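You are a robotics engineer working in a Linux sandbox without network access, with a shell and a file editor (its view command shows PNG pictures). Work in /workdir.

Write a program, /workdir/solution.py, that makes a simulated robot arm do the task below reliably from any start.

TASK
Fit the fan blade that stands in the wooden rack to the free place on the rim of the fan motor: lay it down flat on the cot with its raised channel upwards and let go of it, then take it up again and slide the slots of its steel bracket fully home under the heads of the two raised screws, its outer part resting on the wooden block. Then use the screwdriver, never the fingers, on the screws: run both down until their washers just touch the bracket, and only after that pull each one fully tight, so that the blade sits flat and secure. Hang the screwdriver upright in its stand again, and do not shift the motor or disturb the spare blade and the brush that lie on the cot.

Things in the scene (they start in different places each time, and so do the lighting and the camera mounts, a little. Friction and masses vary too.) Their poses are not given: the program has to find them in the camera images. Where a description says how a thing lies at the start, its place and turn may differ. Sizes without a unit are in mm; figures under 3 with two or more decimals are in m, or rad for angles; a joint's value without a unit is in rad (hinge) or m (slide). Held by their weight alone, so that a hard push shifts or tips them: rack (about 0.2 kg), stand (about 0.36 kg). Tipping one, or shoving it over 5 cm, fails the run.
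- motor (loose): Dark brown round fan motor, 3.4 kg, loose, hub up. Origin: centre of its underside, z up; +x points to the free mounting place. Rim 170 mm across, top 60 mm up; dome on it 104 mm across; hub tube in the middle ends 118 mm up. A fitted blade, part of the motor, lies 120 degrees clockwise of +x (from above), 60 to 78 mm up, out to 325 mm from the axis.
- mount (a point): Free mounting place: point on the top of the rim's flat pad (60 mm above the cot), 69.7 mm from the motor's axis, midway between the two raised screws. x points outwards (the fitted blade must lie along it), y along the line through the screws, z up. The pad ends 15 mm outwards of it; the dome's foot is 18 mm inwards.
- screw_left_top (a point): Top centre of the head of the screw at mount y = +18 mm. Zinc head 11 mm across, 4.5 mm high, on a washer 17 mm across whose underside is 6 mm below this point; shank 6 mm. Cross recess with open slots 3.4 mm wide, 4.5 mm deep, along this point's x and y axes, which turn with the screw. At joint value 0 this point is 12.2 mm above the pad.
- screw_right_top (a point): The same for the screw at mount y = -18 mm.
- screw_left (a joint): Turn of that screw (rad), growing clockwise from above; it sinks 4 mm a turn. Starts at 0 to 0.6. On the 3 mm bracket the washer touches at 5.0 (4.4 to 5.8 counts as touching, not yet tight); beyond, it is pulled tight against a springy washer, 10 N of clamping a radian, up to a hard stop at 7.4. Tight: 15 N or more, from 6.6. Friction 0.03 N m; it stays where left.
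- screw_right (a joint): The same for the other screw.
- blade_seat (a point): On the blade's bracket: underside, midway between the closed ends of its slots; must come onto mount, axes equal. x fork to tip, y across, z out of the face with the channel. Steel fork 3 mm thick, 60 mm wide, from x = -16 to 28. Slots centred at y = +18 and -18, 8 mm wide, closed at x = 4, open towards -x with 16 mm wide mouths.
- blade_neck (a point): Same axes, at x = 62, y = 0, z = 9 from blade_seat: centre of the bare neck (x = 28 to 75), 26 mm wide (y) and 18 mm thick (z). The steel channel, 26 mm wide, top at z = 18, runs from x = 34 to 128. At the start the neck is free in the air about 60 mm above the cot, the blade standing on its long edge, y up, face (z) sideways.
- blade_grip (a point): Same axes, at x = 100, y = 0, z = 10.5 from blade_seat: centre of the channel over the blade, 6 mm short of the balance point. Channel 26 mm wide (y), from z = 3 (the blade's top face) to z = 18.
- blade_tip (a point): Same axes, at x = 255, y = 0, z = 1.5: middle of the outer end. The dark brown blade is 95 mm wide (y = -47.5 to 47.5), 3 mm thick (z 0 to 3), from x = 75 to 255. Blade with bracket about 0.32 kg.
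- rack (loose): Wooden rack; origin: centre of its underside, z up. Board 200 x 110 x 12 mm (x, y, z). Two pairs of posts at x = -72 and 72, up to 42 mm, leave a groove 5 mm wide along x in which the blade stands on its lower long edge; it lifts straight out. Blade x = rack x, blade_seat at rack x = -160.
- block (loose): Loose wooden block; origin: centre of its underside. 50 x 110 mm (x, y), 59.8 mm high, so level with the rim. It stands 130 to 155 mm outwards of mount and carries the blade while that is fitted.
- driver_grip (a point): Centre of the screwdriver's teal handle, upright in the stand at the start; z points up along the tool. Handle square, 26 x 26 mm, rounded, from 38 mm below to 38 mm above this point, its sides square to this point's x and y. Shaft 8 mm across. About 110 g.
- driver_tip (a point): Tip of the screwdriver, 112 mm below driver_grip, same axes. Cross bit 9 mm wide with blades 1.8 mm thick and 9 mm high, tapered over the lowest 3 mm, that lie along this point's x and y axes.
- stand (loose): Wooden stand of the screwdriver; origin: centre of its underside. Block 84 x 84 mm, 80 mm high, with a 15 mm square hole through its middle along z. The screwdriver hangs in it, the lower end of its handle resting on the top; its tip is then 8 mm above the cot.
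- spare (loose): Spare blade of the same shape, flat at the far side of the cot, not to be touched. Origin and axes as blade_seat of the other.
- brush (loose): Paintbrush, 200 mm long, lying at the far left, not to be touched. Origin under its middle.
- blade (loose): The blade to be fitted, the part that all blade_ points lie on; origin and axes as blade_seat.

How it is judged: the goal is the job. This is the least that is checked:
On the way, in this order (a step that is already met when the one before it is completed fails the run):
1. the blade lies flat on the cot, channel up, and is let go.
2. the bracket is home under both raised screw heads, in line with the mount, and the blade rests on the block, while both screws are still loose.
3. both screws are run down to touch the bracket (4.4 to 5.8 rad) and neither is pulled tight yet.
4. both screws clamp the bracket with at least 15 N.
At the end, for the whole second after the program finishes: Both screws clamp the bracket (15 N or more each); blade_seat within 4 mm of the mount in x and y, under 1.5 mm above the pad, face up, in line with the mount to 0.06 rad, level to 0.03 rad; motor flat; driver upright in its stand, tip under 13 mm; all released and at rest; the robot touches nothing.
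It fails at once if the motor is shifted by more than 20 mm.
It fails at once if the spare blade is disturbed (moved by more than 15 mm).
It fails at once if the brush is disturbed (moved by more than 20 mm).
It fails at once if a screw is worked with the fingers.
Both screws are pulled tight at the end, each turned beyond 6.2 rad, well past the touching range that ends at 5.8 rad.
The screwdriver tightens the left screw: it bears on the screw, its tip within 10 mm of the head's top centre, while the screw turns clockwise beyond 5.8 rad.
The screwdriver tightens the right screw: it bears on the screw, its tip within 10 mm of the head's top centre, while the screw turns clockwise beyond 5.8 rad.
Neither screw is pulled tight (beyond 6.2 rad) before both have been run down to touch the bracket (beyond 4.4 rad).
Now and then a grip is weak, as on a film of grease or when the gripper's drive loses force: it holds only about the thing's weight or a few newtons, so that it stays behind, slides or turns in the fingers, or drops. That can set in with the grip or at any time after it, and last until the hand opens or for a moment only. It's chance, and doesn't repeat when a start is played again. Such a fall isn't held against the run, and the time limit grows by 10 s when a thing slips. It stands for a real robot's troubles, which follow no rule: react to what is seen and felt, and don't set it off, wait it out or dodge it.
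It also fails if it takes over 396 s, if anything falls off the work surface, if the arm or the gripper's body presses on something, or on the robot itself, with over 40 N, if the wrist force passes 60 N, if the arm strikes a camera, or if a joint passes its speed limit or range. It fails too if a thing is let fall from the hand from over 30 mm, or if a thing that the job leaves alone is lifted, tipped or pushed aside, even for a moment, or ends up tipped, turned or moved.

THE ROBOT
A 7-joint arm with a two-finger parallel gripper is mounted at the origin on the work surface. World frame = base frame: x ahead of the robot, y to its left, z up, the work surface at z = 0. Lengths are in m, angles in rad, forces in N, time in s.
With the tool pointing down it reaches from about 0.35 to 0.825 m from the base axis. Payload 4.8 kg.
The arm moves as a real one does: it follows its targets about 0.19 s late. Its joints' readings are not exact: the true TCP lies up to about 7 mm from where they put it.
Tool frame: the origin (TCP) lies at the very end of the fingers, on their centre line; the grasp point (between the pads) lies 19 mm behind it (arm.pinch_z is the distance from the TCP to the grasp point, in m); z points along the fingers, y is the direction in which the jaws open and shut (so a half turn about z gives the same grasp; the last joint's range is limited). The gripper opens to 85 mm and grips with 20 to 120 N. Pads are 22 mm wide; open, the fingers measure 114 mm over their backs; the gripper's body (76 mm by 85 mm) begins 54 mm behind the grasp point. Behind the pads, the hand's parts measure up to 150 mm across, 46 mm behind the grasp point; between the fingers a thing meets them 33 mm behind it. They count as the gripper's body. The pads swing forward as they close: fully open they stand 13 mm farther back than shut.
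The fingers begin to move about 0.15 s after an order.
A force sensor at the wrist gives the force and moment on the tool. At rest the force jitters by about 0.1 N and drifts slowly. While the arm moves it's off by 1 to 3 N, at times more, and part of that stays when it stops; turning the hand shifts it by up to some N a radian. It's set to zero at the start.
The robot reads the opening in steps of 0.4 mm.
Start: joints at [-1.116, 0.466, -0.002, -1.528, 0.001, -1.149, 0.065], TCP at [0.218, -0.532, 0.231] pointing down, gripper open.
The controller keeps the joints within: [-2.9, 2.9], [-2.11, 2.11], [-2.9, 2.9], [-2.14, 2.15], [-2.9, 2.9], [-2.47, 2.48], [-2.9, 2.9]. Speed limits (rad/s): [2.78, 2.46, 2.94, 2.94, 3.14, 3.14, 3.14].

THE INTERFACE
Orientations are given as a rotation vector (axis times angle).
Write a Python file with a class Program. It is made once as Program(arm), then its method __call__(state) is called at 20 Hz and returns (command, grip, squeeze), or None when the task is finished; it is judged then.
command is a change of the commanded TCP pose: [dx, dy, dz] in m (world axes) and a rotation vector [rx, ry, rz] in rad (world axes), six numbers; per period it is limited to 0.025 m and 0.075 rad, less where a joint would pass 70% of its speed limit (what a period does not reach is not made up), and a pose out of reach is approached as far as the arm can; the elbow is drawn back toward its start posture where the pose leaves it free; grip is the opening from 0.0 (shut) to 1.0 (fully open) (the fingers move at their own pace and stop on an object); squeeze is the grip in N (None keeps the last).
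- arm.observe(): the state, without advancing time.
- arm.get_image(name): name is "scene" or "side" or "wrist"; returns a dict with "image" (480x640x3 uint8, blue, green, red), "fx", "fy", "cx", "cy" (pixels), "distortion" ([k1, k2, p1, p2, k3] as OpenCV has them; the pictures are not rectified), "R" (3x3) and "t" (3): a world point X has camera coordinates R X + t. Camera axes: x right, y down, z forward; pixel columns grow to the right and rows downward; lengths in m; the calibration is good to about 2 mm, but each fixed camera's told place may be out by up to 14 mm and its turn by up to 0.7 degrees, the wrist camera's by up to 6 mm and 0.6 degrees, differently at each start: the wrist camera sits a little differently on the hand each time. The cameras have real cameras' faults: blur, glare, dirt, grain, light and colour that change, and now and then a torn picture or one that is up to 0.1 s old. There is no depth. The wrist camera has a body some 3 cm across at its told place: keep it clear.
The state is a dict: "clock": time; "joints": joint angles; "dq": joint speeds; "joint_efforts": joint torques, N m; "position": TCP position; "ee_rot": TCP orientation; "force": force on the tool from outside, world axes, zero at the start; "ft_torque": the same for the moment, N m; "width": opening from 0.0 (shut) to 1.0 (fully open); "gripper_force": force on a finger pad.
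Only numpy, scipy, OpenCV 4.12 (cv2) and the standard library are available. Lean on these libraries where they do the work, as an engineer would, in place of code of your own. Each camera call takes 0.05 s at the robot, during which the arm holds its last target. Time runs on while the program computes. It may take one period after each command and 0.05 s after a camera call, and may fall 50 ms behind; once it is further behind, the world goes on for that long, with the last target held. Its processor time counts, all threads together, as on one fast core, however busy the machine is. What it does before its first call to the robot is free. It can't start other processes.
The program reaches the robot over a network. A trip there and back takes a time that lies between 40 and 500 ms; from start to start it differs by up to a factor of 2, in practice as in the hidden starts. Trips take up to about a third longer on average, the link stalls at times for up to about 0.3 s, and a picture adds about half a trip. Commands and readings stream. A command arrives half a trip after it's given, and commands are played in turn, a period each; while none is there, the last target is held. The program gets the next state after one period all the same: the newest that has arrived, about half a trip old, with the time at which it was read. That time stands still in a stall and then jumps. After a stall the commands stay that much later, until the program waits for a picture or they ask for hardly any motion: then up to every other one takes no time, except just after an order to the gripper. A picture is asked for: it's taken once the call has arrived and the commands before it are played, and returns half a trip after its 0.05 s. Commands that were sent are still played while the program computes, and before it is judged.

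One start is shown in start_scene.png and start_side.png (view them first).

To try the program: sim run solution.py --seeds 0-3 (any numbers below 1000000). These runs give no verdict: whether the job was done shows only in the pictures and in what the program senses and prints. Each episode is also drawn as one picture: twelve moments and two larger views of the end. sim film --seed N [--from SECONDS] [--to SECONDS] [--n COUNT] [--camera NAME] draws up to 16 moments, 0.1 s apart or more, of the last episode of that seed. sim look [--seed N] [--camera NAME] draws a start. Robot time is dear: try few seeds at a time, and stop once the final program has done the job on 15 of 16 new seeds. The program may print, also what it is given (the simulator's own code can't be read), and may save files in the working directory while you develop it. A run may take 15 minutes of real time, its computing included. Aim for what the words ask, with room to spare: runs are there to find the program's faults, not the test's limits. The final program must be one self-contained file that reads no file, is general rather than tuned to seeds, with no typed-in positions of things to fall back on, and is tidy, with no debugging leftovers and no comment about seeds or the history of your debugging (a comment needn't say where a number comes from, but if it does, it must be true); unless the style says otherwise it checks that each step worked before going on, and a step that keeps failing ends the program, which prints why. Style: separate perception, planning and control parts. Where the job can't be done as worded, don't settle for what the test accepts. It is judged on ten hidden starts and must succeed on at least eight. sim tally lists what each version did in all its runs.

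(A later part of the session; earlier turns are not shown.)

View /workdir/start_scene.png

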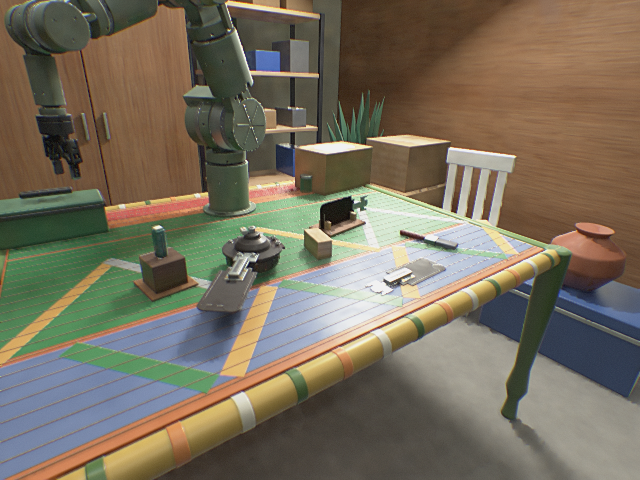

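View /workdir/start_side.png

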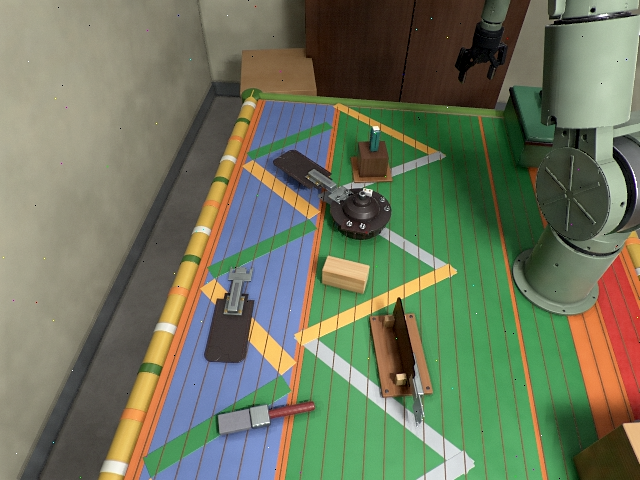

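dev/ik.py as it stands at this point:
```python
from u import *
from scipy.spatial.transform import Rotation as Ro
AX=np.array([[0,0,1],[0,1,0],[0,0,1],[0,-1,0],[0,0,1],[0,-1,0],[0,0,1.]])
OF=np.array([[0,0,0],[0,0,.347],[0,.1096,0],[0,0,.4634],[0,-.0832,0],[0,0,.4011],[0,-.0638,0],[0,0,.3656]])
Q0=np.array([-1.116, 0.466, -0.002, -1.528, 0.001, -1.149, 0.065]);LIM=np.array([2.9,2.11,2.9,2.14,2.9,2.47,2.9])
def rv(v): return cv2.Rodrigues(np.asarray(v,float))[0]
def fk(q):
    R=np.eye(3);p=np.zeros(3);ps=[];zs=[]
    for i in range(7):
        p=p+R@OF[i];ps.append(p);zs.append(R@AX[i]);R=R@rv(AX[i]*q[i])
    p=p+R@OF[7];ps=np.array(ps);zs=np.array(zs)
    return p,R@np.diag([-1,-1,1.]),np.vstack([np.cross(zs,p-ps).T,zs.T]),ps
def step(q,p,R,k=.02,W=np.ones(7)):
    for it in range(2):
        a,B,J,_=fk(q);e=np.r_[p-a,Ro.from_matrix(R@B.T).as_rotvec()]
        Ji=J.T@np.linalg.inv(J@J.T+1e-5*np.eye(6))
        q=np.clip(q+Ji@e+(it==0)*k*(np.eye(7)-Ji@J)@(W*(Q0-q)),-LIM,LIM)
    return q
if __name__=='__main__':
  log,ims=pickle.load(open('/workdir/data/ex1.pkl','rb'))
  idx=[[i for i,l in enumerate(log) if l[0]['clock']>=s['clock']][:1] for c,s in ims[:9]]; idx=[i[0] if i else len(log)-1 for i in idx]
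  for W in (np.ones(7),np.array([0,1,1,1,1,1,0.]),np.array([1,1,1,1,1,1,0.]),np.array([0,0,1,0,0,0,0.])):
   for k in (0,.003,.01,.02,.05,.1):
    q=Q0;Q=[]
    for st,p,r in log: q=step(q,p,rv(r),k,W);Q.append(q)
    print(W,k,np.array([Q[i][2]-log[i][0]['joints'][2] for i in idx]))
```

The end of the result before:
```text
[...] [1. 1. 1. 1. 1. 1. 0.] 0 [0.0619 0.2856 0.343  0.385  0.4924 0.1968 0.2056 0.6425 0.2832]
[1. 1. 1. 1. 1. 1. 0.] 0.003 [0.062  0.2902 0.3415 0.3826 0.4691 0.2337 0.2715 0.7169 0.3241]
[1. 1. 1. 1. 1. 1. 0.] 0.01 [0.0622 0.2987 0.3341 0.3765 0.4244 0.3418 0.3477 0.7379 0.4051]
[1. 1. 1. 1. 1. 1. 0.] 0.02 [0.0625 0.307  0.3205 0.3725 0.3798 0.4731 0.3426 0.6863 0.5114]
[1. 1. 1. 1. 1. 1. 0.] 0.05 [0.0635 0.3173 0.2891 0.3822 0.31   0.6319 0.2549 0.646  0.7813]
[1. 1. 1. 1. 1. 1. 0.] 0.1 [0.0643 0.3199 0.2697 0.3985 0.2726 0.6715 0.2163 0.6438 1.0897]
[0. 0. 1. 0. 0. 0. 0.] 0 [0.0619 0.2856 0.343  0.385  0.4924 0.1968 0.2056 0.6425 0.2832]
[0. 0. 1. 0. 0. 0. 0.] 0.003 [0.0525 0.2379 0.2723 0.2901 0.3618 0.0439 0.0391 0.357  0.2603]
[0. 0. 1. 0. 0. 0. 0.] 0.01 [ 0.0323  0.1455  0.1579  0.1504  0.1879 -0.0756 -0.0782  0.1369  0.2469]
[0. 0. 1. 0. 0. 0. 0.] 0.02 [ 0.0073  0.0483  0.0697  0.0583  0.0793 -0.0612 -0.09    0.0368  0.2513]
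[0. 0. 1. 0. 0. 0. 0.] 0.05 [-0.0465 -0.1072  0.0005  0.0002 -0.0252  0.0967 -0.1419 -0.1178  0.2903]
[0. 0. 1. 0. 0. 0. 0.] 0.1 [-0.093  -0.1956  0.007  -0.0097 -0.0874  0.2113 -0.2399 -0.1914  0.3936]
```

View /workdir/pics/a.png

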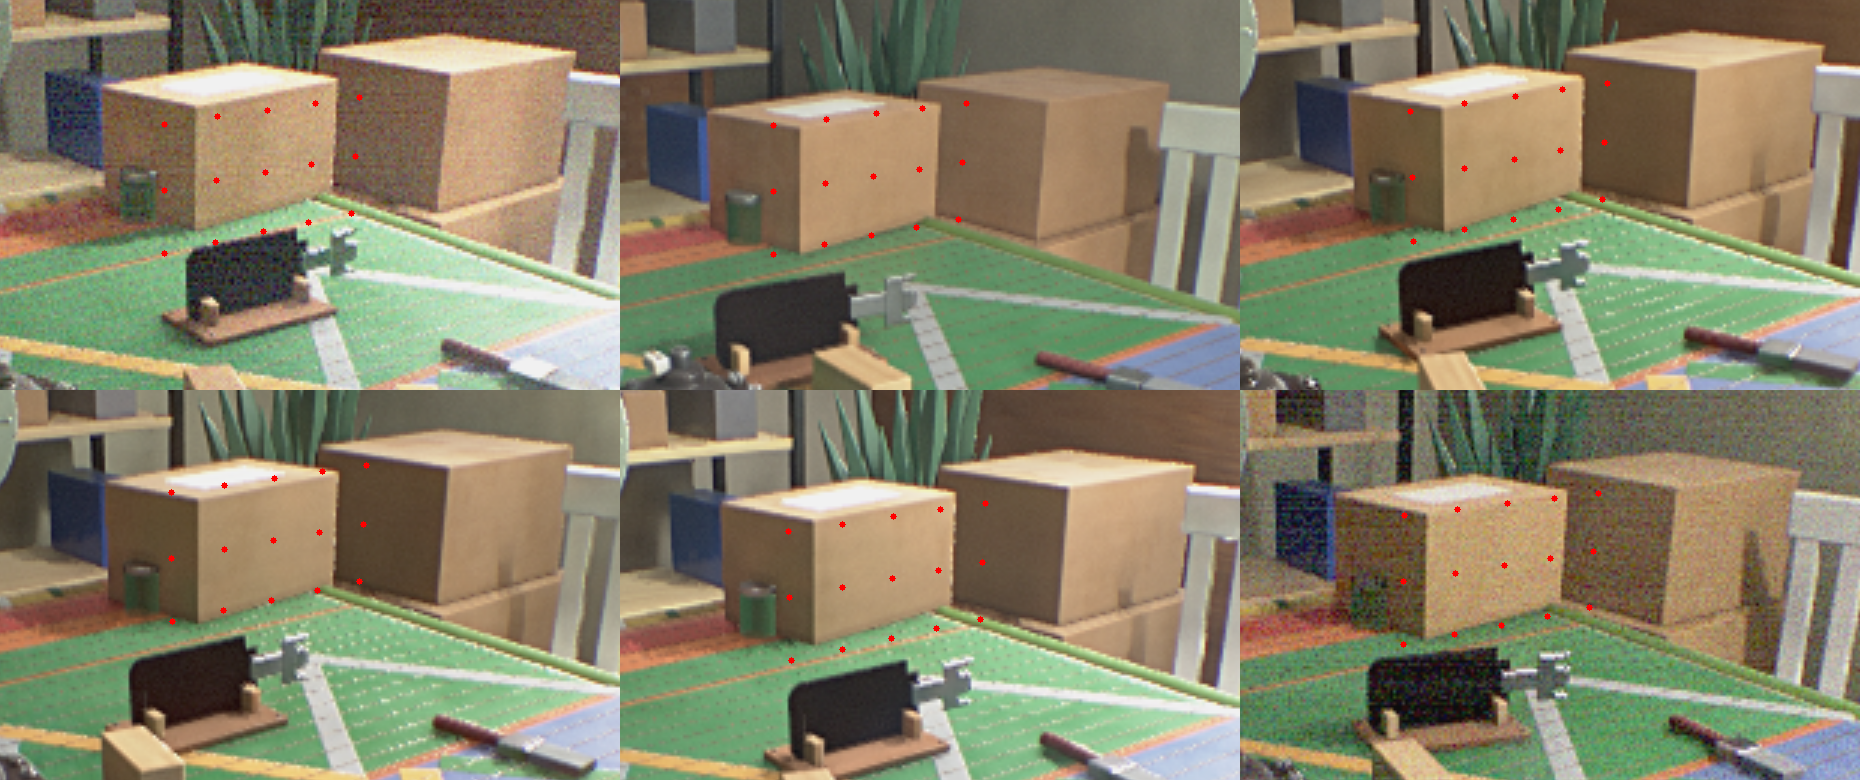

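```bash
cd /workdir/dev; cat > reach.py <<'E'
from ik import *
def down(y): return rv([0,0,y])@np.diag([1,-1,-1.])
def go(q,p,R,n=60):
    a,B,_,_=fk(q); r=Ro.from_matrix(R@B.T).as_rotvec();Q=[]
    for u in np.r_[np.linspace(0,1,n),np.ones(20)]: q=step(q,a+(p-a)*u,rv(r*u)@B,.02,np.array([0,1,1,1,1,1,0.]));Q.append(q)
    return Q
def boxd(q):
    ps=fk(q)[3]; P=np.vstack([np.linspace(ps[4],ps[5],10),ps[6]])
    d=np.maximum(0,np.c_[P[:,0]-.055+.1*(P[:,1]-.47),.46-P[:,1],P[:,2]-.21]); return np.linalg.norm(d,axis=1).min(),P[:,2].min()
for th,ps in ((15,45),(20,40),(20,50),(25,50),(20,55)):
  print(th,ps);th,ps=np.radians([th,ps])
  for rx,ry,yaw in ((.35,.31,0),(.35,.31,.12),(.35,.17,.12),(.35,.17,-.35),(.45,.17,.12),(.45,.32,-.35),(.35,.32,-.35)):
    x=rv([0,0,yaw])@[0,-1,0];B=np.c_[x,[0,0,1],np.cross(x,[0,0,1])]
    p=np.array([rx,ry,.06])-.105*x
    s=np.array([0,-np.sin(th),-np.cos(th)]);e=np.array([1.,0,0]);tz=np.cos(ps)*s+np.sin(ps)*e;tx=np.cos(ps)*e-np.sin(ps)*s
    G=np.c_[tx,np.cross(tz,tx),tz];R=B@G
    Q=go(Q0,np.array([.55,0,.33]),down(0));Q=go(Q[-1],p+[0,0,.17],down(-1.2))
    Q=go(Q[-1],p+[0,0,.1]-.04*R[:,2],R);Q+=go(Q[-1],p-.04*R[:,2],R);Q+=go(Q[-1],p,R);qg=Q[-1];Q+=go(Q[-1],p+[0,0,.08],R)
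    F=np.c_[x,np.cross([0,0,1],x),[0,0,1]]
    p2=p+.13*B[:,2];Q+=go(Q[-1],p2+[0,0,.08],F@G);Q+=go(Q[-1],p2-[0,0,.06],F@G)
    print((rx,ry,yaw),np.round(qg,2),np.round(Q[-1],2),'margin',np.round((LIM-np.abs(Q)).min(0)[[3,4,5,6]],2),np.min([boxd(q) for q in Q],0))
E
python3 reach.py
```

```text
15 45
(0.35, 0.31, 0) [ 1.72  2.11 -1.88 -0.99  0.9  -1.56  2.9 ] [ 1.18  1.18  0.07 -1.14 -0.13 -1.65  2.75] margin [0.36 1.94 0.62 0.  ] [0.     0.1348]
(0.35, 0.31, 0.12) [ 1.87  2.11 -1.75 -1.11  0.83 -1.42  2.9 ] [ 1.26  1.15  0.03 -1.24 -0.14 -1.57  2.68] margin [0.31 2.03 0.7  0.  ] [0.     0.1295]
(0.35, 0.17, 0.12) [ 2.12  2.11 -1.43 -1.5   0.79 -1.17  2.9 ] [ 1.27  1.02 -0.11 -1.65 -0.1  -1.27  2.59] margin [0.   2.11 0.98 0.  ] [0.     0.1131]
(0.35, 0.17, -0.35) [ 1.57  2.11 -1.78 -1.11  0.88 -1.61  2.9 ] [ 0.94  1.09  0.05 -1.35 -0.04 -1.52  2.81] margin [0.15 1.97 0.72 0.  ] [0.     0.1388]
(0.45, 0.17, 0.12) [ 1.89  2.11 -1.46 -1.45  0.76 -1.01  2.9 ] [ 1.12  1.08 -0.11 -1.51 -0.2  -1.33  2.5 ] margin [0.11 2.14 0.95 0.  ] [0.     0.1123]
(0.45, 0.32, -0.35) [ 0.98  2.11 -2.9  -0.41  1.65 -1.99  2.9 ] [ 0.9   1.49  0.36 -0.37 -0.31 -2.12  2.85] margin [0.71 1.18 0.16 0.  ] [0.     0.0663]
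(0.35, 0.32, -0.35) [ 1.18  2.11 -2.69 -0.63  1.45 -2.04  2.9 ] [ 1.04  1.32  0.09 -0.77  0.01 -1.86  2.9 ] margin [0.51 1.23 0.33 0.  ] [0.     0.0879]
20 40
(0.35, 0.31, 0) [ 1.82  2.11 -1.74 -1.08  0.86 -1.43  2.9 ] [ 1.12  1.13  0.1  -1.18 -0.08 -1.6   2.67] margin [0.35 2.01 0.66 0.  ] [0.     0.1226]
(0.35, 0.31, 0.12) [ 1.95  2.11 -1.63 -1.2   0.81 -1.3   2.9 ] [ 1.19  1.11  0.05 -1.27 -0.1  -1.53  2.6 ] margin [0.3  2.07 0.73 0.  ] [0.     0.1175]
(0.35, 0.17, 0.12) [ 2.17  2.11 -1.35 -1.59  0.79 -1.05  2.9 ] [ 1.19  0.98 -0.08 -1.67 -0.06 -1.25  2.49] margin [0.   2.11 0.98 0.  ] [0.     0.1072]
(0.35, 0.17, -0.35) [ 1.66  2.11 -1.67 -1.19  0.86 -1.49  2.9 ] [ 0.88  1.05  0.06 -1.39  0.01 -1.46  2.71] margin [0.15 2.01 0.76 0.  ] [0.     0.1288]
(0.45, 0.17, 0.12) [ 1.94  2.11 -1.36 -1.54  0.75 -0.87  2.9 ] [ 1.04  1.04 -0.08 -1.51 -0.17 -1.33  2.4 ] margin [0.09 2.15 0.94 0.  ] [0.     0.1013]
(0.45, 0.32, -0.35) [ 1.12  2.11 -2.52 -0.55  1.36 -1.84  2.9 ] [ 0.84  1.39  0.33 -0.55 -0.2  -1.99  2.82] margin [0.7  1.38 0.27 0.  ] [0.     0.0984]
(0.35, 0.32, -0.35) [ 1.34  2.11 -2.3  -0.71  1.22 -1.87  2.9 ] [ 0.93  1.23  0.23 -0.92 -0.03 -1.75  2.9 ] margin [0.51 1.49 0.47 0.  ] [0.     0.1233]
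20 50
(0.35, 0.31, 0) [ 1.64  2.11 -1.9  -0.89  0.91 -1.66  2.9 ] [ 1.16  1.26  0.12 -1.02 -0.15 -1.79  2.7 ] margin [0.4  1.91 0.5  0.  ] [0.     0.1165]
(0.35, 0.31, 0.12) [ 1.79  2.11 -1.76 -1.02  0.83 -1.52  2.9 ] [ 1.23  1.22  0.07 -1.13 -0.17 -1.71  2.63] margin [0.35 2.03 0.59 0.  ] [0.     0.1127]
(0.35, 0.17, 0.12) [ 2.03  2.11 -1.43 -1.43  0.76 -1.25  2.9 ] [ 1.24  1.09 -0.06 -1.57 -0.13 -1.39  2.55] margin [0.   2.13 0.88 0.  ] [0.     0.1034]
(0.35, 0.17, -0.35) [ 1.49  2.11 -1.79 -1.03  0.89 -1.69  2.9 ] [ 0.9   1.17  0.09 -1.25 -0.05 -1.65  2.76] margin [0.2  1.96 0.61 0.  ] [0.     0.1241]
(0.45, 0.17, 0.12) [ 1.81  2.11 -1.46 -1.37  0.72 -1.1   2.9 ] [ 1.09  1.15 -0.08 -1.42 -0.23 -1.46  2.45] margin [0.16 2.17 0.85 0.  ] [0.     0.0991]
(0.45, 0.32, -0.35) [ 0.94  2.   -2.86 -0.2   1.7  -2.05  2.9 ] [ 0.73  1.79 -1.77  0.26  1.76 -2.24  2.76] margin [0.74 1.   0.   0.  ] [0.0308 0.0828]
(0.35, 0.32, -0.35) [ 1.11  2.11 -2.77 -0.51  1.58 -2.13  2.9 ] [ 0.98  1.4   0.26 -0.64 -0.1  -2.03  2.9 ] margin [0.54 1.13 0.24 0.  ] [0.     0.0837]
25 50
(0.35, 0.31, 0) [ 1.65  2.11 -1.82 -0.89  0.88 -1.64  2.9 ] [ 1.12  1.28  0.16 -0.98 -0.15 -1.84  2.64] margin [0.42 1.95 0.46 0.  ] [0.     0.1056]
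(0.35, 0.31, 0.12) [ 1.8   2.11 -1.69 -1.02  0.8  -1.51  2.9 ] [ 1.19  1.25  0.11 -1.09 -0.16 -1.76  2.57] margin [0.37 2.06 0.54 0.  ] [0.     0.1021]
(0.35, 0.17, 0.12) [ 2.02  2.09 -1.38 -1.45  0.72 -1.22  2.9 ] [ 1.19  1.1  -0.04 -1.54 -0.12 -1.44  2.48] margin [0.   2.18 0.84 0.  ] [0.     0.0985]
(0.35, 0.17, -0.35) [ 1.5   2.11 -1.73 -1.04  0.87 -1.67  2.9 ] [ 0.86  1.18  0.12 -1.22 -0.05 -1.69  2.7 ] margin [0.21 1.98 0.58 0.  ] [0.     0.1126]
(0.45, 0.17, 0.12) [ 1.8   2.07 -1.39 -1.38  0.65 -1.07  2.9 ] [ 1.05  1.17 -0.04 -1.38 -0.23 -1.52  2.39] margin [0.18 2.25 0.79 0.  ] [0.     0.0985]
(0.45, 0.32, -0.35) [ 0.96  1.99 -2.69 -0.22  1.58 -2.03  2.9 ] [ 0.64  1.78 -1.76  0.41  1.84 -2.24  2.81] margin [0.76 0.57 0.   0.  ] [0.0384 0.1029]
(0.35, 0.32, -0.35) [ 1.15  2.11 -2.58 -0.5   1.49 -2.1   2.9 ] [ 0.93  1.41  0.35 -0.62 -0.13 -2.06  2.88] margin [0.55 1.17 0.21 0.  ] [0.     0.1011]
20 55
(0.35, 0.31, 0) [ 1.55  2.11 -2.   -0.8   0.97 -1.77  2.9 ] [ 1.17  1.33  0.14 -0.93 -0.19 -1.89  2.7 ] margin [0.42 1.82 0.43 0.  ] [0.     0.1112]
(0.35, 0.31, 0.12) [ 1.7   2.11 -1.83 -0.92  0.86 -1.63  2.9 ] [ 1.25  1.29  0.08 -1.05 -0.2  -1.8   2.64] margin [0.37 1.98 0.52 0.  ] [0.     0.1091]
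(0.35, 0.17, 0.12) [ 1.95  2.11 -1.48 -1.36  0.75 -1.34  2.9 ] [ 1.26  1.14 -0.06 -1.52 -0.16 -1.47  2.58] margin [0.01 2.14 0.83 0.  ] [0.     0.1005]
(0.35, 0.17, -0.35) [ 1.41  2.11 -1.85 -0.95  0.91 -1.79  2.9 ] [ 0.92  1.23  0.11 -1.17 -0.09 -1.75  2.78] margin [0.22 1.91 0.54 0.  ] [0.    0.122]
(0.45, 0.17, 0.12) [ 1.74  2.11 -1.51 -1.28  0.71 -1.21  2.9 ] [ 1.12  1.2  -0.07 -1.37 -0.26 -1.53  2.48] margin [0.19 2.18 0.8  0.  ] [0.     0.0971]
(0.45, 0.32, -0.35) [ 0.65  1.65  1.37 -0.85 -2.21 -2.47 -2.49] [ 1.58  1.72  1.96  1.57 -2.9  -2.47  1.15] margin [0. 0. 0. 0.] [ 0.     -0.1661]
(0.35, 0.32, -0.35) [ 1.03  2.09 -2.9  -0.37  1.75 -2.22  2.9 ] [ 1.    1.51  0.32 -0.45 -0.18 -2.2   2.9 ] margin [0.55 1.03 0.11 0.  ] [0.     0.0731]
```

```bash
cd /workdir/dev; sed -i 's/tx=np.cos(ps)\*e-np.sin(ps)\*s/tx=-np.cos(ps)*e+np.sin(ps)*s/; s/down(-1.2)/down(1.2)/; s/((15,45),(20,40),(20,50),(25,50),(20,55))/((15,45),(20,35),(20,45),(20,50),(30,45))/' reach.py; python3 reach.py
```

```text
15 45
(0.35, 0.31, 0) [ 1.59  1.42 -0.26 -1.25 -0.68 -1.58  0.87] [ 1.14  1.16  0.15 -1.17 -0.18 -1.65 -0.35] margin [0.41 2.1  0.64 2.03] [0.     0.0962]
(0.35, 0.31, 0.12) [ 1.68  1.39 -0.29 -1.38 -0.71 -1.46  0.91] [ 1.21  1.13  0.11 -1.27 -0.2  -1.58 -0.41] margin [0.36 2.06 0.71 1.99] [0.     0.0983]
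(0.35, 0.17, 0.12) [ 1.73  1.31 -0.32 -1.81 -0.74 -1.2   1.13] [ 1.2   0.99 -0.   -1.69 -0.18 -1.27 -0.48] margin [0.   2.02 0.96 1.73] [0.     0.1111]
(0.35, 0.17, -0.35) [ 1.36  1.36 -0.22 -1.38 -0.6  -1.59  0.97] [ 0.88  1.07  0.14 -1.38 -0.1  -1.52 -0.28] margin [0.21 2.21 0.69 1.93] [0.0895 0.1018]
(0.45, 0.17, 0.12) [ 1.57  1.35 -0.39 -1.75 -0.87 -1.11  1.09] [ 1.06  1.04 -0.02 -1.54 -0.28 -1.34 -0.58] margin [0.13 1.92 0.92 1.8 ] [0.0043 0.1088]
(0.45, 0.32, -0.35) [ 1.16  1.64 -0.   -0.54 -0.94 -2.02  0.64] [ 0.85  1.44  0.51 -0.46 -0.43 -2.11 -0.24] margin [0.72 1.27 0.22 2.24] [0.097  0.0845]
(0.35, 0.32, -0.35) [ 1.33  1.56 -0.13 -0.77 -0.67 -1.97  0.79] [ 0.95  1.27  0.31 -0.86 -0.16 -1.85 -0.14] margin [0.5  2.11 0.35 2.11] [0.0793 0.0916]
20 35
(0.35, 0.31, 0) [ 1.68  1.31 -0.31 -1.47 -0.72 -1.33  0.88] [ 1.06  1.06  0.16 -1.29 -0.09 -1.49 -0.45] margin [0.37 2.05 0.77 2.02] [0.     0.1336]
(0.35, 0.31, 0.12) [ 1.77  1.29 -0.34 -1.6  -0.77 -1.21  0.92] [ 1.12  1.03  0.12 -1.37 -0.11 -1.44 -0.52] margin [0.31 2.   0.82 1.96] [0.     0.1363]
(0.35, 0.17, 0.12) [ 1.84  1.24 -0.38 -1.99 -0.84 -0.96  1.17] [ 1.1   0.9   0.   -1.75 -0.09 -1.17 -0.63] margin [0.   2.   1.04 1.72] [0.     0.1506]
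(0.35, 0.17, -0.35) [ 1.45  1.26 -0.27 -1.58 -0.64 -1.36  0.96] [ 0.81  0.97  0.13 -1.5  -0.01 -1.36 -0.41] margin [0.17 2.15 0.88 1.93] [0.0533 0.1383]
(0.45, 0.17, 0.12) [ 1.63  1.27 -0.44 -1.96 -1.06 -0.89  1.2 ] [ 0.95  0.97  0.01 -1.59 -0.2  -1.26 -0.72] margin [0.03 1.78 0.98 1.69] [0.0444 0.1526]
(0.45, 0.32, -0.35) [ 1.29  1.49 -0.23 -0.89 -0.72 -1.67  0.67] [ 0.79  1.28  0.35 -0.75 -0.19 -1.83 -0.3 ] margin [0.71 2.08 0.47 2.23] [0.1277 0.1231]
(0.35, 0.32, -0.35) [ 1.42  1.41 -0.2  -1.05 -0.64 -1.69  0.79] [ 0.88  1.14  0.28 -1.07 -0.05 -1.62 -0.23] margin [0.5  2.15 0.6  2.11] [0.0604 0.1291]
20 45
(0.35, 0.31, 0) [ 1.58  1.37 -0.25 -1.27 -0.66 -1.55  0.8 ] [ 1.1   1.18  0.18 -1.13 -0.17 -1.69 -0.42] margin [0.41 2.11 0.6  2.1 ] [0.     0.1177]
(0.35, 0.31, 0.12) [ 1.67  1.34 -0.28 -1.4  -0.69 -1.43  0.83] [ 1.17  1.15  0.13 -1.22 -0.18 -1.63 -0.48] margin [0.37 2.08 0.66 2.06] [0.     0.1195]
(0.35, 0.17, 0.12) [ 1.72  1.26 -0.31 -1.83 -0.73 -1.17  1.04] [ 1.15  1.01  0.02 -1.65 -0.16 -1.32 -0.56] margin [0.01 2.03 0.92 1.82] [0.     0.1316]
(0.35, 0.17, -0.35) [ 1.34  1.32 -0.21 -1.4  -0.59 -1.55  0.9 ] [ 0.84  1.09  0.16 -1.35 -0.08 -1.56 -0.35] margin [0.22 2.22 0.71 2.  ] [0.1012 0.1233]
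(0.45, 0.17, 0.12) [ 1.56  1.3  -0.39 -1.77 -0.86 -1.08  1.  ] [ 1.02  1.07  0.   -1.5  -0.26 -1.4  -0.66] margin [0.15 1.93 0.87 1.89] [0.0163 0.1289]
(0.45, 0.32, -0.35) [ 1.17  1.61 -0.07 -0.56 -0.83 -1.97  0.58] [ 0.8   1.47  0.67 -0.42 -0.53 -2.18 -0.27] margin [0.72 1.74 0.16 2.31] [0.1015 0.1066]
(0.35, 0.32, -0.35) [ 1.32  1.51 -0.12 -0.8  -0.65 -1.93  0.74] [ 0.91  1.29  0.35 -0.83 -0.14 -1.88 -0.19] margin [0.5  2.14 0.37 2.16] [0.0948 0.1143]
20 50
(0.35, 0.31, 0) [ 1.53  1.41 -0.22 -1.16 -0.65 -1.66  0.77] [ 1.12  1.24  0.19 -1.04 -0.2  -1.8  -0.41] margin [0.42 2.13 0.52 2.13] [0.0046 0.1091]
(0.35, 0.31, 0.12) [ 1.62  1.38 -0.26 -1.3  -0.67 -1.54  0.8 ] [ 1.19  1.21  0.14 -1.15 -0.22 -1.72 -0.47] margin [0.39 2.1  0.59 2.1 ] [0.     0.1105]
(0.35, 0.17, 0.12) [ 1.66  1.28 -0.29 -1.74 -0.68 -1.26  0.99] [ 1.18  1.06  0.02 -1.6  -0.19 -1.4  -0.53] margin [0.05 2.08 0.87 1.87] [0.     0.1217]
(0.35, 0.17, -0.35) [ 1.29  1.35 -0.18 -1.32 -0.57 -1.65  0.88] [ 0.86  1.15  0.17 -1.27 -0.11 -1.65 -0.33] margin [0.23 2.25 0.63 2.02] [0.126  0.1151]
(0.45, 0.17, 0.12) [ 1.51  1.32 -0.36 -1.67 -0.8  -1.18  0.93] [ 1.05  1.12  0.   -1.45 -0.29 -1.47 -0.64] margin [0.2  1.99 0.81 1.96] [0.0322 0.118 ]
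(0.45, 0.32, -0.35) [ 1.06  1.68  0.39 -0.34 -1.31 -2.2   0.5 ] [ 0.74  1.63  1.68 -0.25 -1.63 -2.47 -0.37] margin [0.6  0.   0.   2.03] [ 0.     -0.0979]
(0.35, 0.32, -0.35) [ 1.27  1.57 -0.06 -0.66 -0.68 -2.06  0.71] [ 0.93  1.37  0.4  -0.69 -0.2  -2.02 -0.18] margin [0.5  2.1  0.25 2.19] [0.0953 0.1058]
30 45
(0.35, 0.31, 0) [ 1.54  1.3  -0.23 -1.29 -0.62 -1.5   0.65] [ 1.03  1.23  0.24 -1.04 -0.14 -1.8  -0.54] margin [0.43 2.15 0.51 2.25] [0.0077 0.1588]
(0.35, 0.31, 0.12) [ 1.63  1.26 -0.26 -1.42 -0.65 -1.38  0.67] [ 1.1   1.2   0.19 -1.13 -0.16 -1.74 -0.61] margin [0.39 2.11 0.57 2.22] [0.     0.1598]
(0.35, 0.17, 0.12) [ 1.68  1.17 -0.31 -1.85 -0.7  -1.11  0.86] [ 1.07  1.06  0.06 -1.57 -0.13 -1.43 -0.7 ] margin [0.05 2.06 0.83 2.01] [0.     0.1701]
(0.35, 0.17, -0.35) [ 1.31  1.24 -0.2  -1.44 -0.55 -1.49  0.75] [ 0.76  1.13  0.21 -1.29 -0.04 -1.64 -0.48] margin [0.24 2.26 0.65 2.14] [0.1315 0.1642]
(0.45, 0.17, 0.12) [ 1.52  1.22 -0.38 -1.78 -0.82 -1.03  0.79] [ 0.94  1.13  0.05 -1.39 -0.24 -1.53 -0.8 ] margin [0.2  1.97 0.76 2.07] [0.0449 0.1665]
(0.45, 0.32, -0.35) [ 1.16  1.54 -0.09 -0.6  -0.72 -1.91  0.46] [ 0.63  1.55  1.33 -0.42 -1.03 -2.36 -0.27] margin [0.72 1.87 0.01 2.44] [0.1507 0.1497]
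(0.35, 0.32, -0.35) [ 1.29  1.43 -0.09 -0.86 -0.59 -1.87  0.63] [ 0.84  1.34  0.42 -0.76 -0.11 -1.96 -0.29] margin [0.5  2.19 0.37 2.27] [0.1291 0.1577]
```

```bash
cd /workdir/dev; cat > ov.py <<'E'
from ik import *
log,ims=pickle.load(open('/workdir/data/ex1.pkl','rb'))
d=pickle.load(open('/workdir/data/s3.pkl','rb'))
o=[]
for c,st in (ims[9],(d['scene'],d['state']),ims[10],ims[7]):
    im=cv2.resize(c['image'],None,fx=2,fy=2)
    K=np.array([[c['fx'],0,c['cx']],[0,c['fy'],c['cy']],[0,0,1]])
    pr=lambda P:(cv2.projectPoints(np.array(P,float),cv2.Rodrigues(c['R'])[0],c['t'],K,c['distortion'])[0][:,0]*2).astype(int)
    ps=fk(st['joints'])[3]
    if c is not ims[7][0]:
      for p,u in zip(ps,pr(ps)): cv2.circle(im,tuple(u),int(2*c['fx']*.05/(c['R']@p+c['t'])[2]),(0,0,255),1)
      cv2.polylines(im,[pr(ps)],False,(0,0,255))
    cv2.polylines(im,[pr([[.05,.47,0],[.02,.77,0],[.02,.77,.2],[.05,.47,.2]])],True,(255,0,0))
    o.append(im)
tile(o,2,f=.75)
E
python3 ov.py; cd ..; sim film --seed 0 --from 30 --to 38 --n 4 --camera scene
```

View /workdir/pics/a.png

```text
picture: /workdir/pics/part_0_0.png
```

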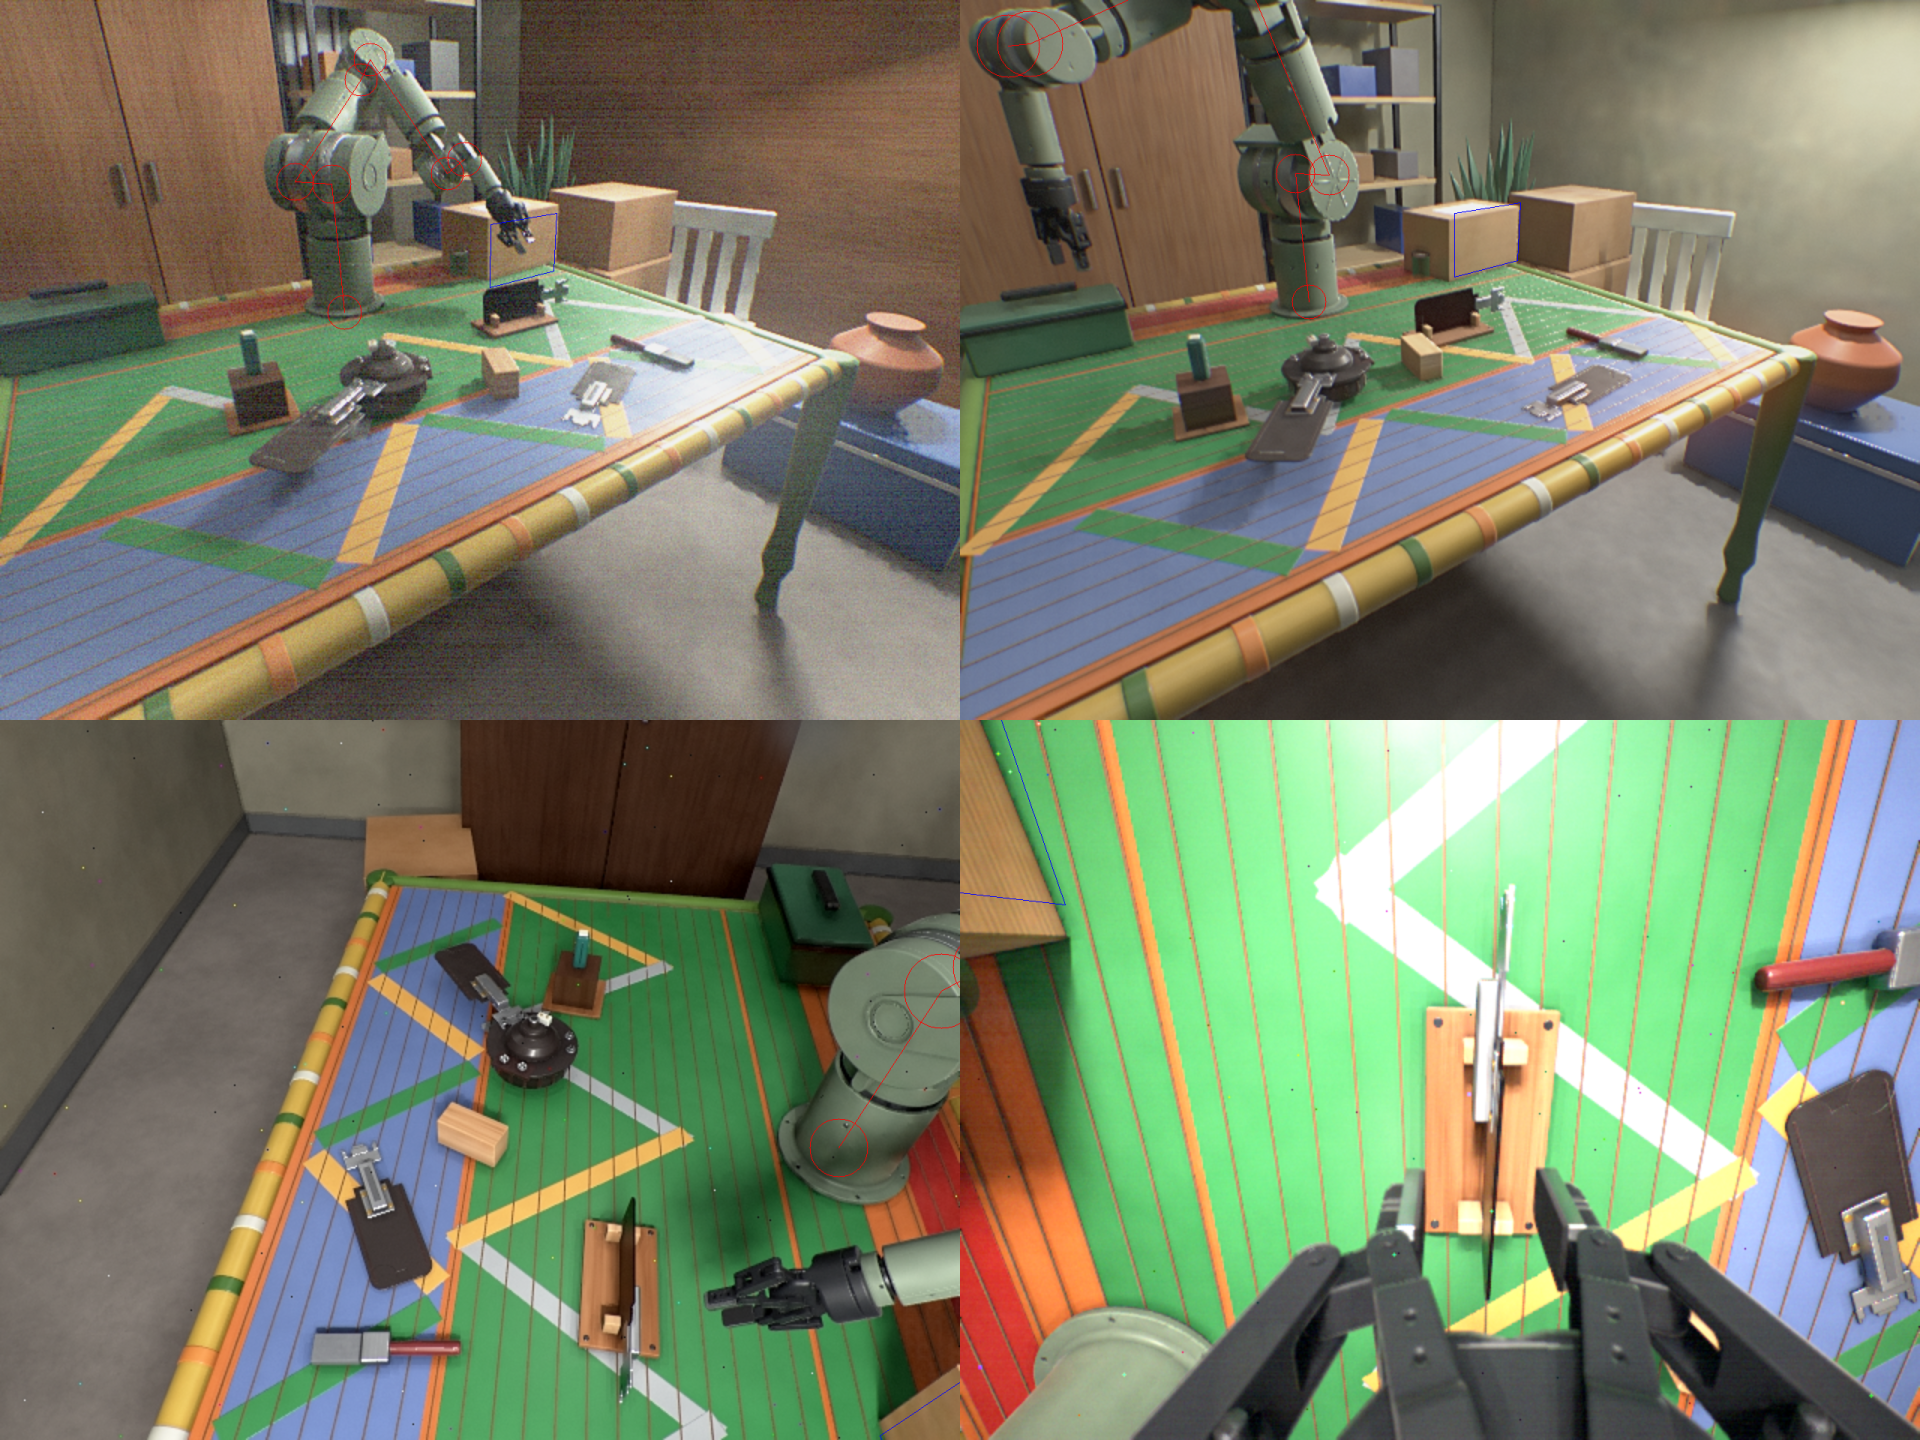

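```bash
cd /workdir/dev; cat > reach2.py <<'E'
exec(open('reach.py').read().split('for th,ps')[0])
def boxd(q):
    ps=fk(q)[3]; P=np.vstack([np.linspace(ps[4],ps[5],10),ps[6]])
    d=np.maximum(0,np.c_[P[:,0]-.052+.1*(P[:,1]-.46),.45-P[:,1],P[:,2]-.203]); return np.linalg.norm(d,axis=1).min()
for rx,ry,yaw in ((.35,.31,0),(.35,.31,.12),(.35,.17,0),(.35,.17,.12),(.40,.25,0),(.4,.17,.12),(.45,.17,.12),(.37,.25,-.2)):
  print(rx,ry,yaw)
  for thd in (30,35,40,45,50,55):
   row=[]
   for psd in (25,35,45,50):
    th,ps=np.radians([thd,psd])
    x=rv([0,0,yaw])@[0,-1,0];B=np.c_[x,[0,0,1],np.cross(x,[0,0,1])]
    p=np.array([rx,ry,.06])-.105*x+B[:,2]*.009
    s=np.array([0,-np.sin(th),-np.cos(th)]);e=np.array([1.,0,0]);tz=np.cos(ps)*s+np.sin(ps)*e;tx=-np.cos(ps)*e+np.sin(ps)*s
    G=np.c_[tx,np.cross(tz,tx),tz];R=B@G
    Q=go(Q0,np.array([.55,0,.33]),down(0),20);Q=go(Q[-1],p+[0,0,.17],down(1.2),30)
    Q=go(Q[-1],p+[0,0,.07]-.03*x-.04*B@s,R);Q+=go(Q[-1],p-.025*B@s,R,30);Q+=go(Q[-1],p,R,20)
    row.append('%3d %.2f cam%3d'%(1e3*min(boxd(q) for q in Q),(LIM-np.abs(Q)).min(),9+(G@[81,-10.6,-143])[2]))
   print('  ',thd,' | '.join(row))
E
python3 reach2.py
```

```text
0.35 0.31 0
   30   0 0.28 cam 96 |   0 0.34 cam 75 |   8 0.37 cam 52 |  23 0.37 cam 40
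   35  20 0.30 cam 93 |   6 0.35 cam 72 |  23 0.37 cam 50 |  37 0.37 cam 39
   40  42 0.32 cam 88 |  31 0.36 cam 69 |  39 0.37 cam 49 |  56 0.37 cam 38
   45  65 0.34 cam 83 |  56 0.37 cam 66 |  61 0.37 cam 47 |  72 0.37 cam 37
   50  89 0.36 cam 78 |  82 0.37 cam 62 |  85 0.37 cam 45 |  92 0.37 cam 36
   55 114 0.37 cam 72 | 107 0.37 cam 58 | 109 0.37 cam 42 | 113 0.37 cam 34
0.35 0.31 0.12
   30   0 0.20 cam 96 |   0 0.29 cam 75 |   0 0.33 cam 52 |   0 0.34 cam 40
   35  23 0.22 cam 93 |   2 0.31 cam 72 |   0 0.34 cam 50 |   0 0.34 cam 39
   40  44 0.24 cam 88 |  22 0.32 cam 69 |   6 0.34 cam 49 |  11 0.34 cam 38
   45  65 0.26 cam 83 |  41 0.34 cam 66 |  29 0.34 cam 47 |  29 0.34 cam 37
   50  84 0.28 cam 78 |  62 0.34 cam 62 |  51 0.34 cam 45 |  51 0.34 cam 36
   55 104 0.30 cam 72 |  85 0.34 cam 58 |  73 0.34 cam 42 |  73 0.34 cam 34
0.35 0.17 0
   30  30 0.00 cam 96 |   8 0.00 cam 75 |   0 0.05 cam 52 |  13 0.08 cam 40
   35  53 0.00 cam 93 |  12 0.01 cam 72 |   9 0.07 cam 50 |  26 0.09 cam 39
   40  79 0.00 cam 88 |  32 0.03 cam 69 |  30 0.09 cam 49 |  41 0.11 cam 38
   45  94 0.00 cam 83 |  54 0.06 cam 66 |  54 0.11 cam 47 |  59 0.12 cam 37
   50 107 0.00 cam 78 |  78 0.08 cam 62 |  77 0.13 cam 45 |  80 0.14 cam 36
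   55 124 0.00 cam 72 | 101 0.11 cam 58 | 100 0.14 cam 42 | 102 0.14 cam 34
0.35 0.17 0.12
   30  59 0.00 cam 96 |   6 0.00 cam 75 |   0 0.00 cam 52 |   0 0.02 cam 40
   35  72 0.00 cam 93 |  29 0.00 cam 72 |   0 0.01 cam 50 |   0 0.04 cam 39
   40  88 0.00 cam 88 |  52 0.00 cam 69 |   5 0.03 cam 49 |   3 0.06 cam 38
   45 106 0.00 cam 83 |  61 0.00 cam 66 |  25 0.05 cam 47 |  24 0.08 cam 37
   50 116 0.00 cam 78 |  73 0.01 cam 62 |  45 0.08 cam 45 |  44 0.10 cam 36
   55 127 0.00 cam 72 |  88 0.04 cam 58 |  66 0.10 cam 42 |  64 0.11 cam 34
0.4 0.25 0
   30  10 0.17 cam 96 |  19 0.26 cam 75 |  45 0.32 cam 52 |  65 0.34 cam 40
   35  36 0.19 cam 93 |  37 0.28 cam 72 |  64 0.33 cam 50 |  78 0.35 cam 39
   40  61 0.21 cam 88 |  62 0.30 cam 69 |  82 0.35 cam 49 |  95 0.35 cam 38
   45  87 0.23 cam 83 |  89 0.32 cam 66 | 102 0.35 cam 47 | 114 0.35 cam 37
   50 113 0.25 cam 78 | 115 0.34 cam 62 | 124 0.35 cam 45 | 134 0.35 cam 36
   55 140 0.28 cam 72 | 141 0.35 cam 58 | 147 0.35 cam 42 | 155 0.35 cam 34
0.4 0.17 0.12
   30  58 0.00 cam 96 |  28 0.00 cam 75 |   3 0.06 cam 52 |  17 0.09 cam 40
   35  76 0.00 cam 93 |  49 0.00 cam 72 |  17 0.08 cam 50 |  31 0.12 cam 39
   40 101 0.00 cam 88 |  57 0.01 cam 69 |  37 0.11 cam 49 |  47 0.14 cam 38
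   45 114 0.00 cam 83 |  71 0.04 cam 66 |  59 0.13 cam 47 |  64 0.16 cam 37
   50 126 0.00 cam 78 |  89 0.08 cam 62 |  82 0.16 cam 45 |  84 0.18 cam 36
   55 142 0.00 cam 72 | 110 0.11 cam 58 | 105 0.18 cam 42 | 105 0.20 cam 34
0.45 0.17 0.12
   30  75 0.00 cam 96 |  58 0.03 cam 75 |  49 0.13 cam 52 |  61 0.18 cam 40
   35 100 0.00 cam 93 |  69 0.05 cam 72 |  66 0.16 cam 50 |  76 0.20 cam 39
   40 129 0.00 cam 88 |  84 0.08 cam 69 |  83 0.19 cam 49 |  94 0.23 cam 38
   45 142 0.00 cam 83 | 103 0.11 cam 66 | 102 0.22 cam 47 | 112 0.25 cam 37
   50 155 0.00 cam 78 | 124 0.14 cam 62 | 123 0.25 cam 45 | 131 0.28 cam 36
   55 169 0.01 cam 72 | 147 0.17 cam 58 | 146 0.28 cam 42 | 151 0.30 cam 34
0.37 0.25 -0.2
   30  21 0.25 cam 96 |  56 0.31 cam 75 |  91 0.33 cam 52 | 108 0.34 cam 40
   35  49 0.27 cam 93 |  73 0.32 cam 72 | 107 0.34 cam 50 | 124 0.34 cam 39
   40  77 0.29 cam 88 |  94 0.33 cam 69 | 126 0.34 cam 49 | 142 0.34 cam 38
   45 106 0.31 cam 83 | 120 0.34 cam 66 | 147 0.34 cam 47 | 161 0.34 cam 37
   50 133 0.32 cam 78 | 146 0.34 cam 62 | 169 0.34 cam 45 | 180 0.34 cam 36
   55 161 0.33 cam 72 | 174 0.34 cam 58 | 192 0.34 cam 42 | 201 0.34 cam 34
```

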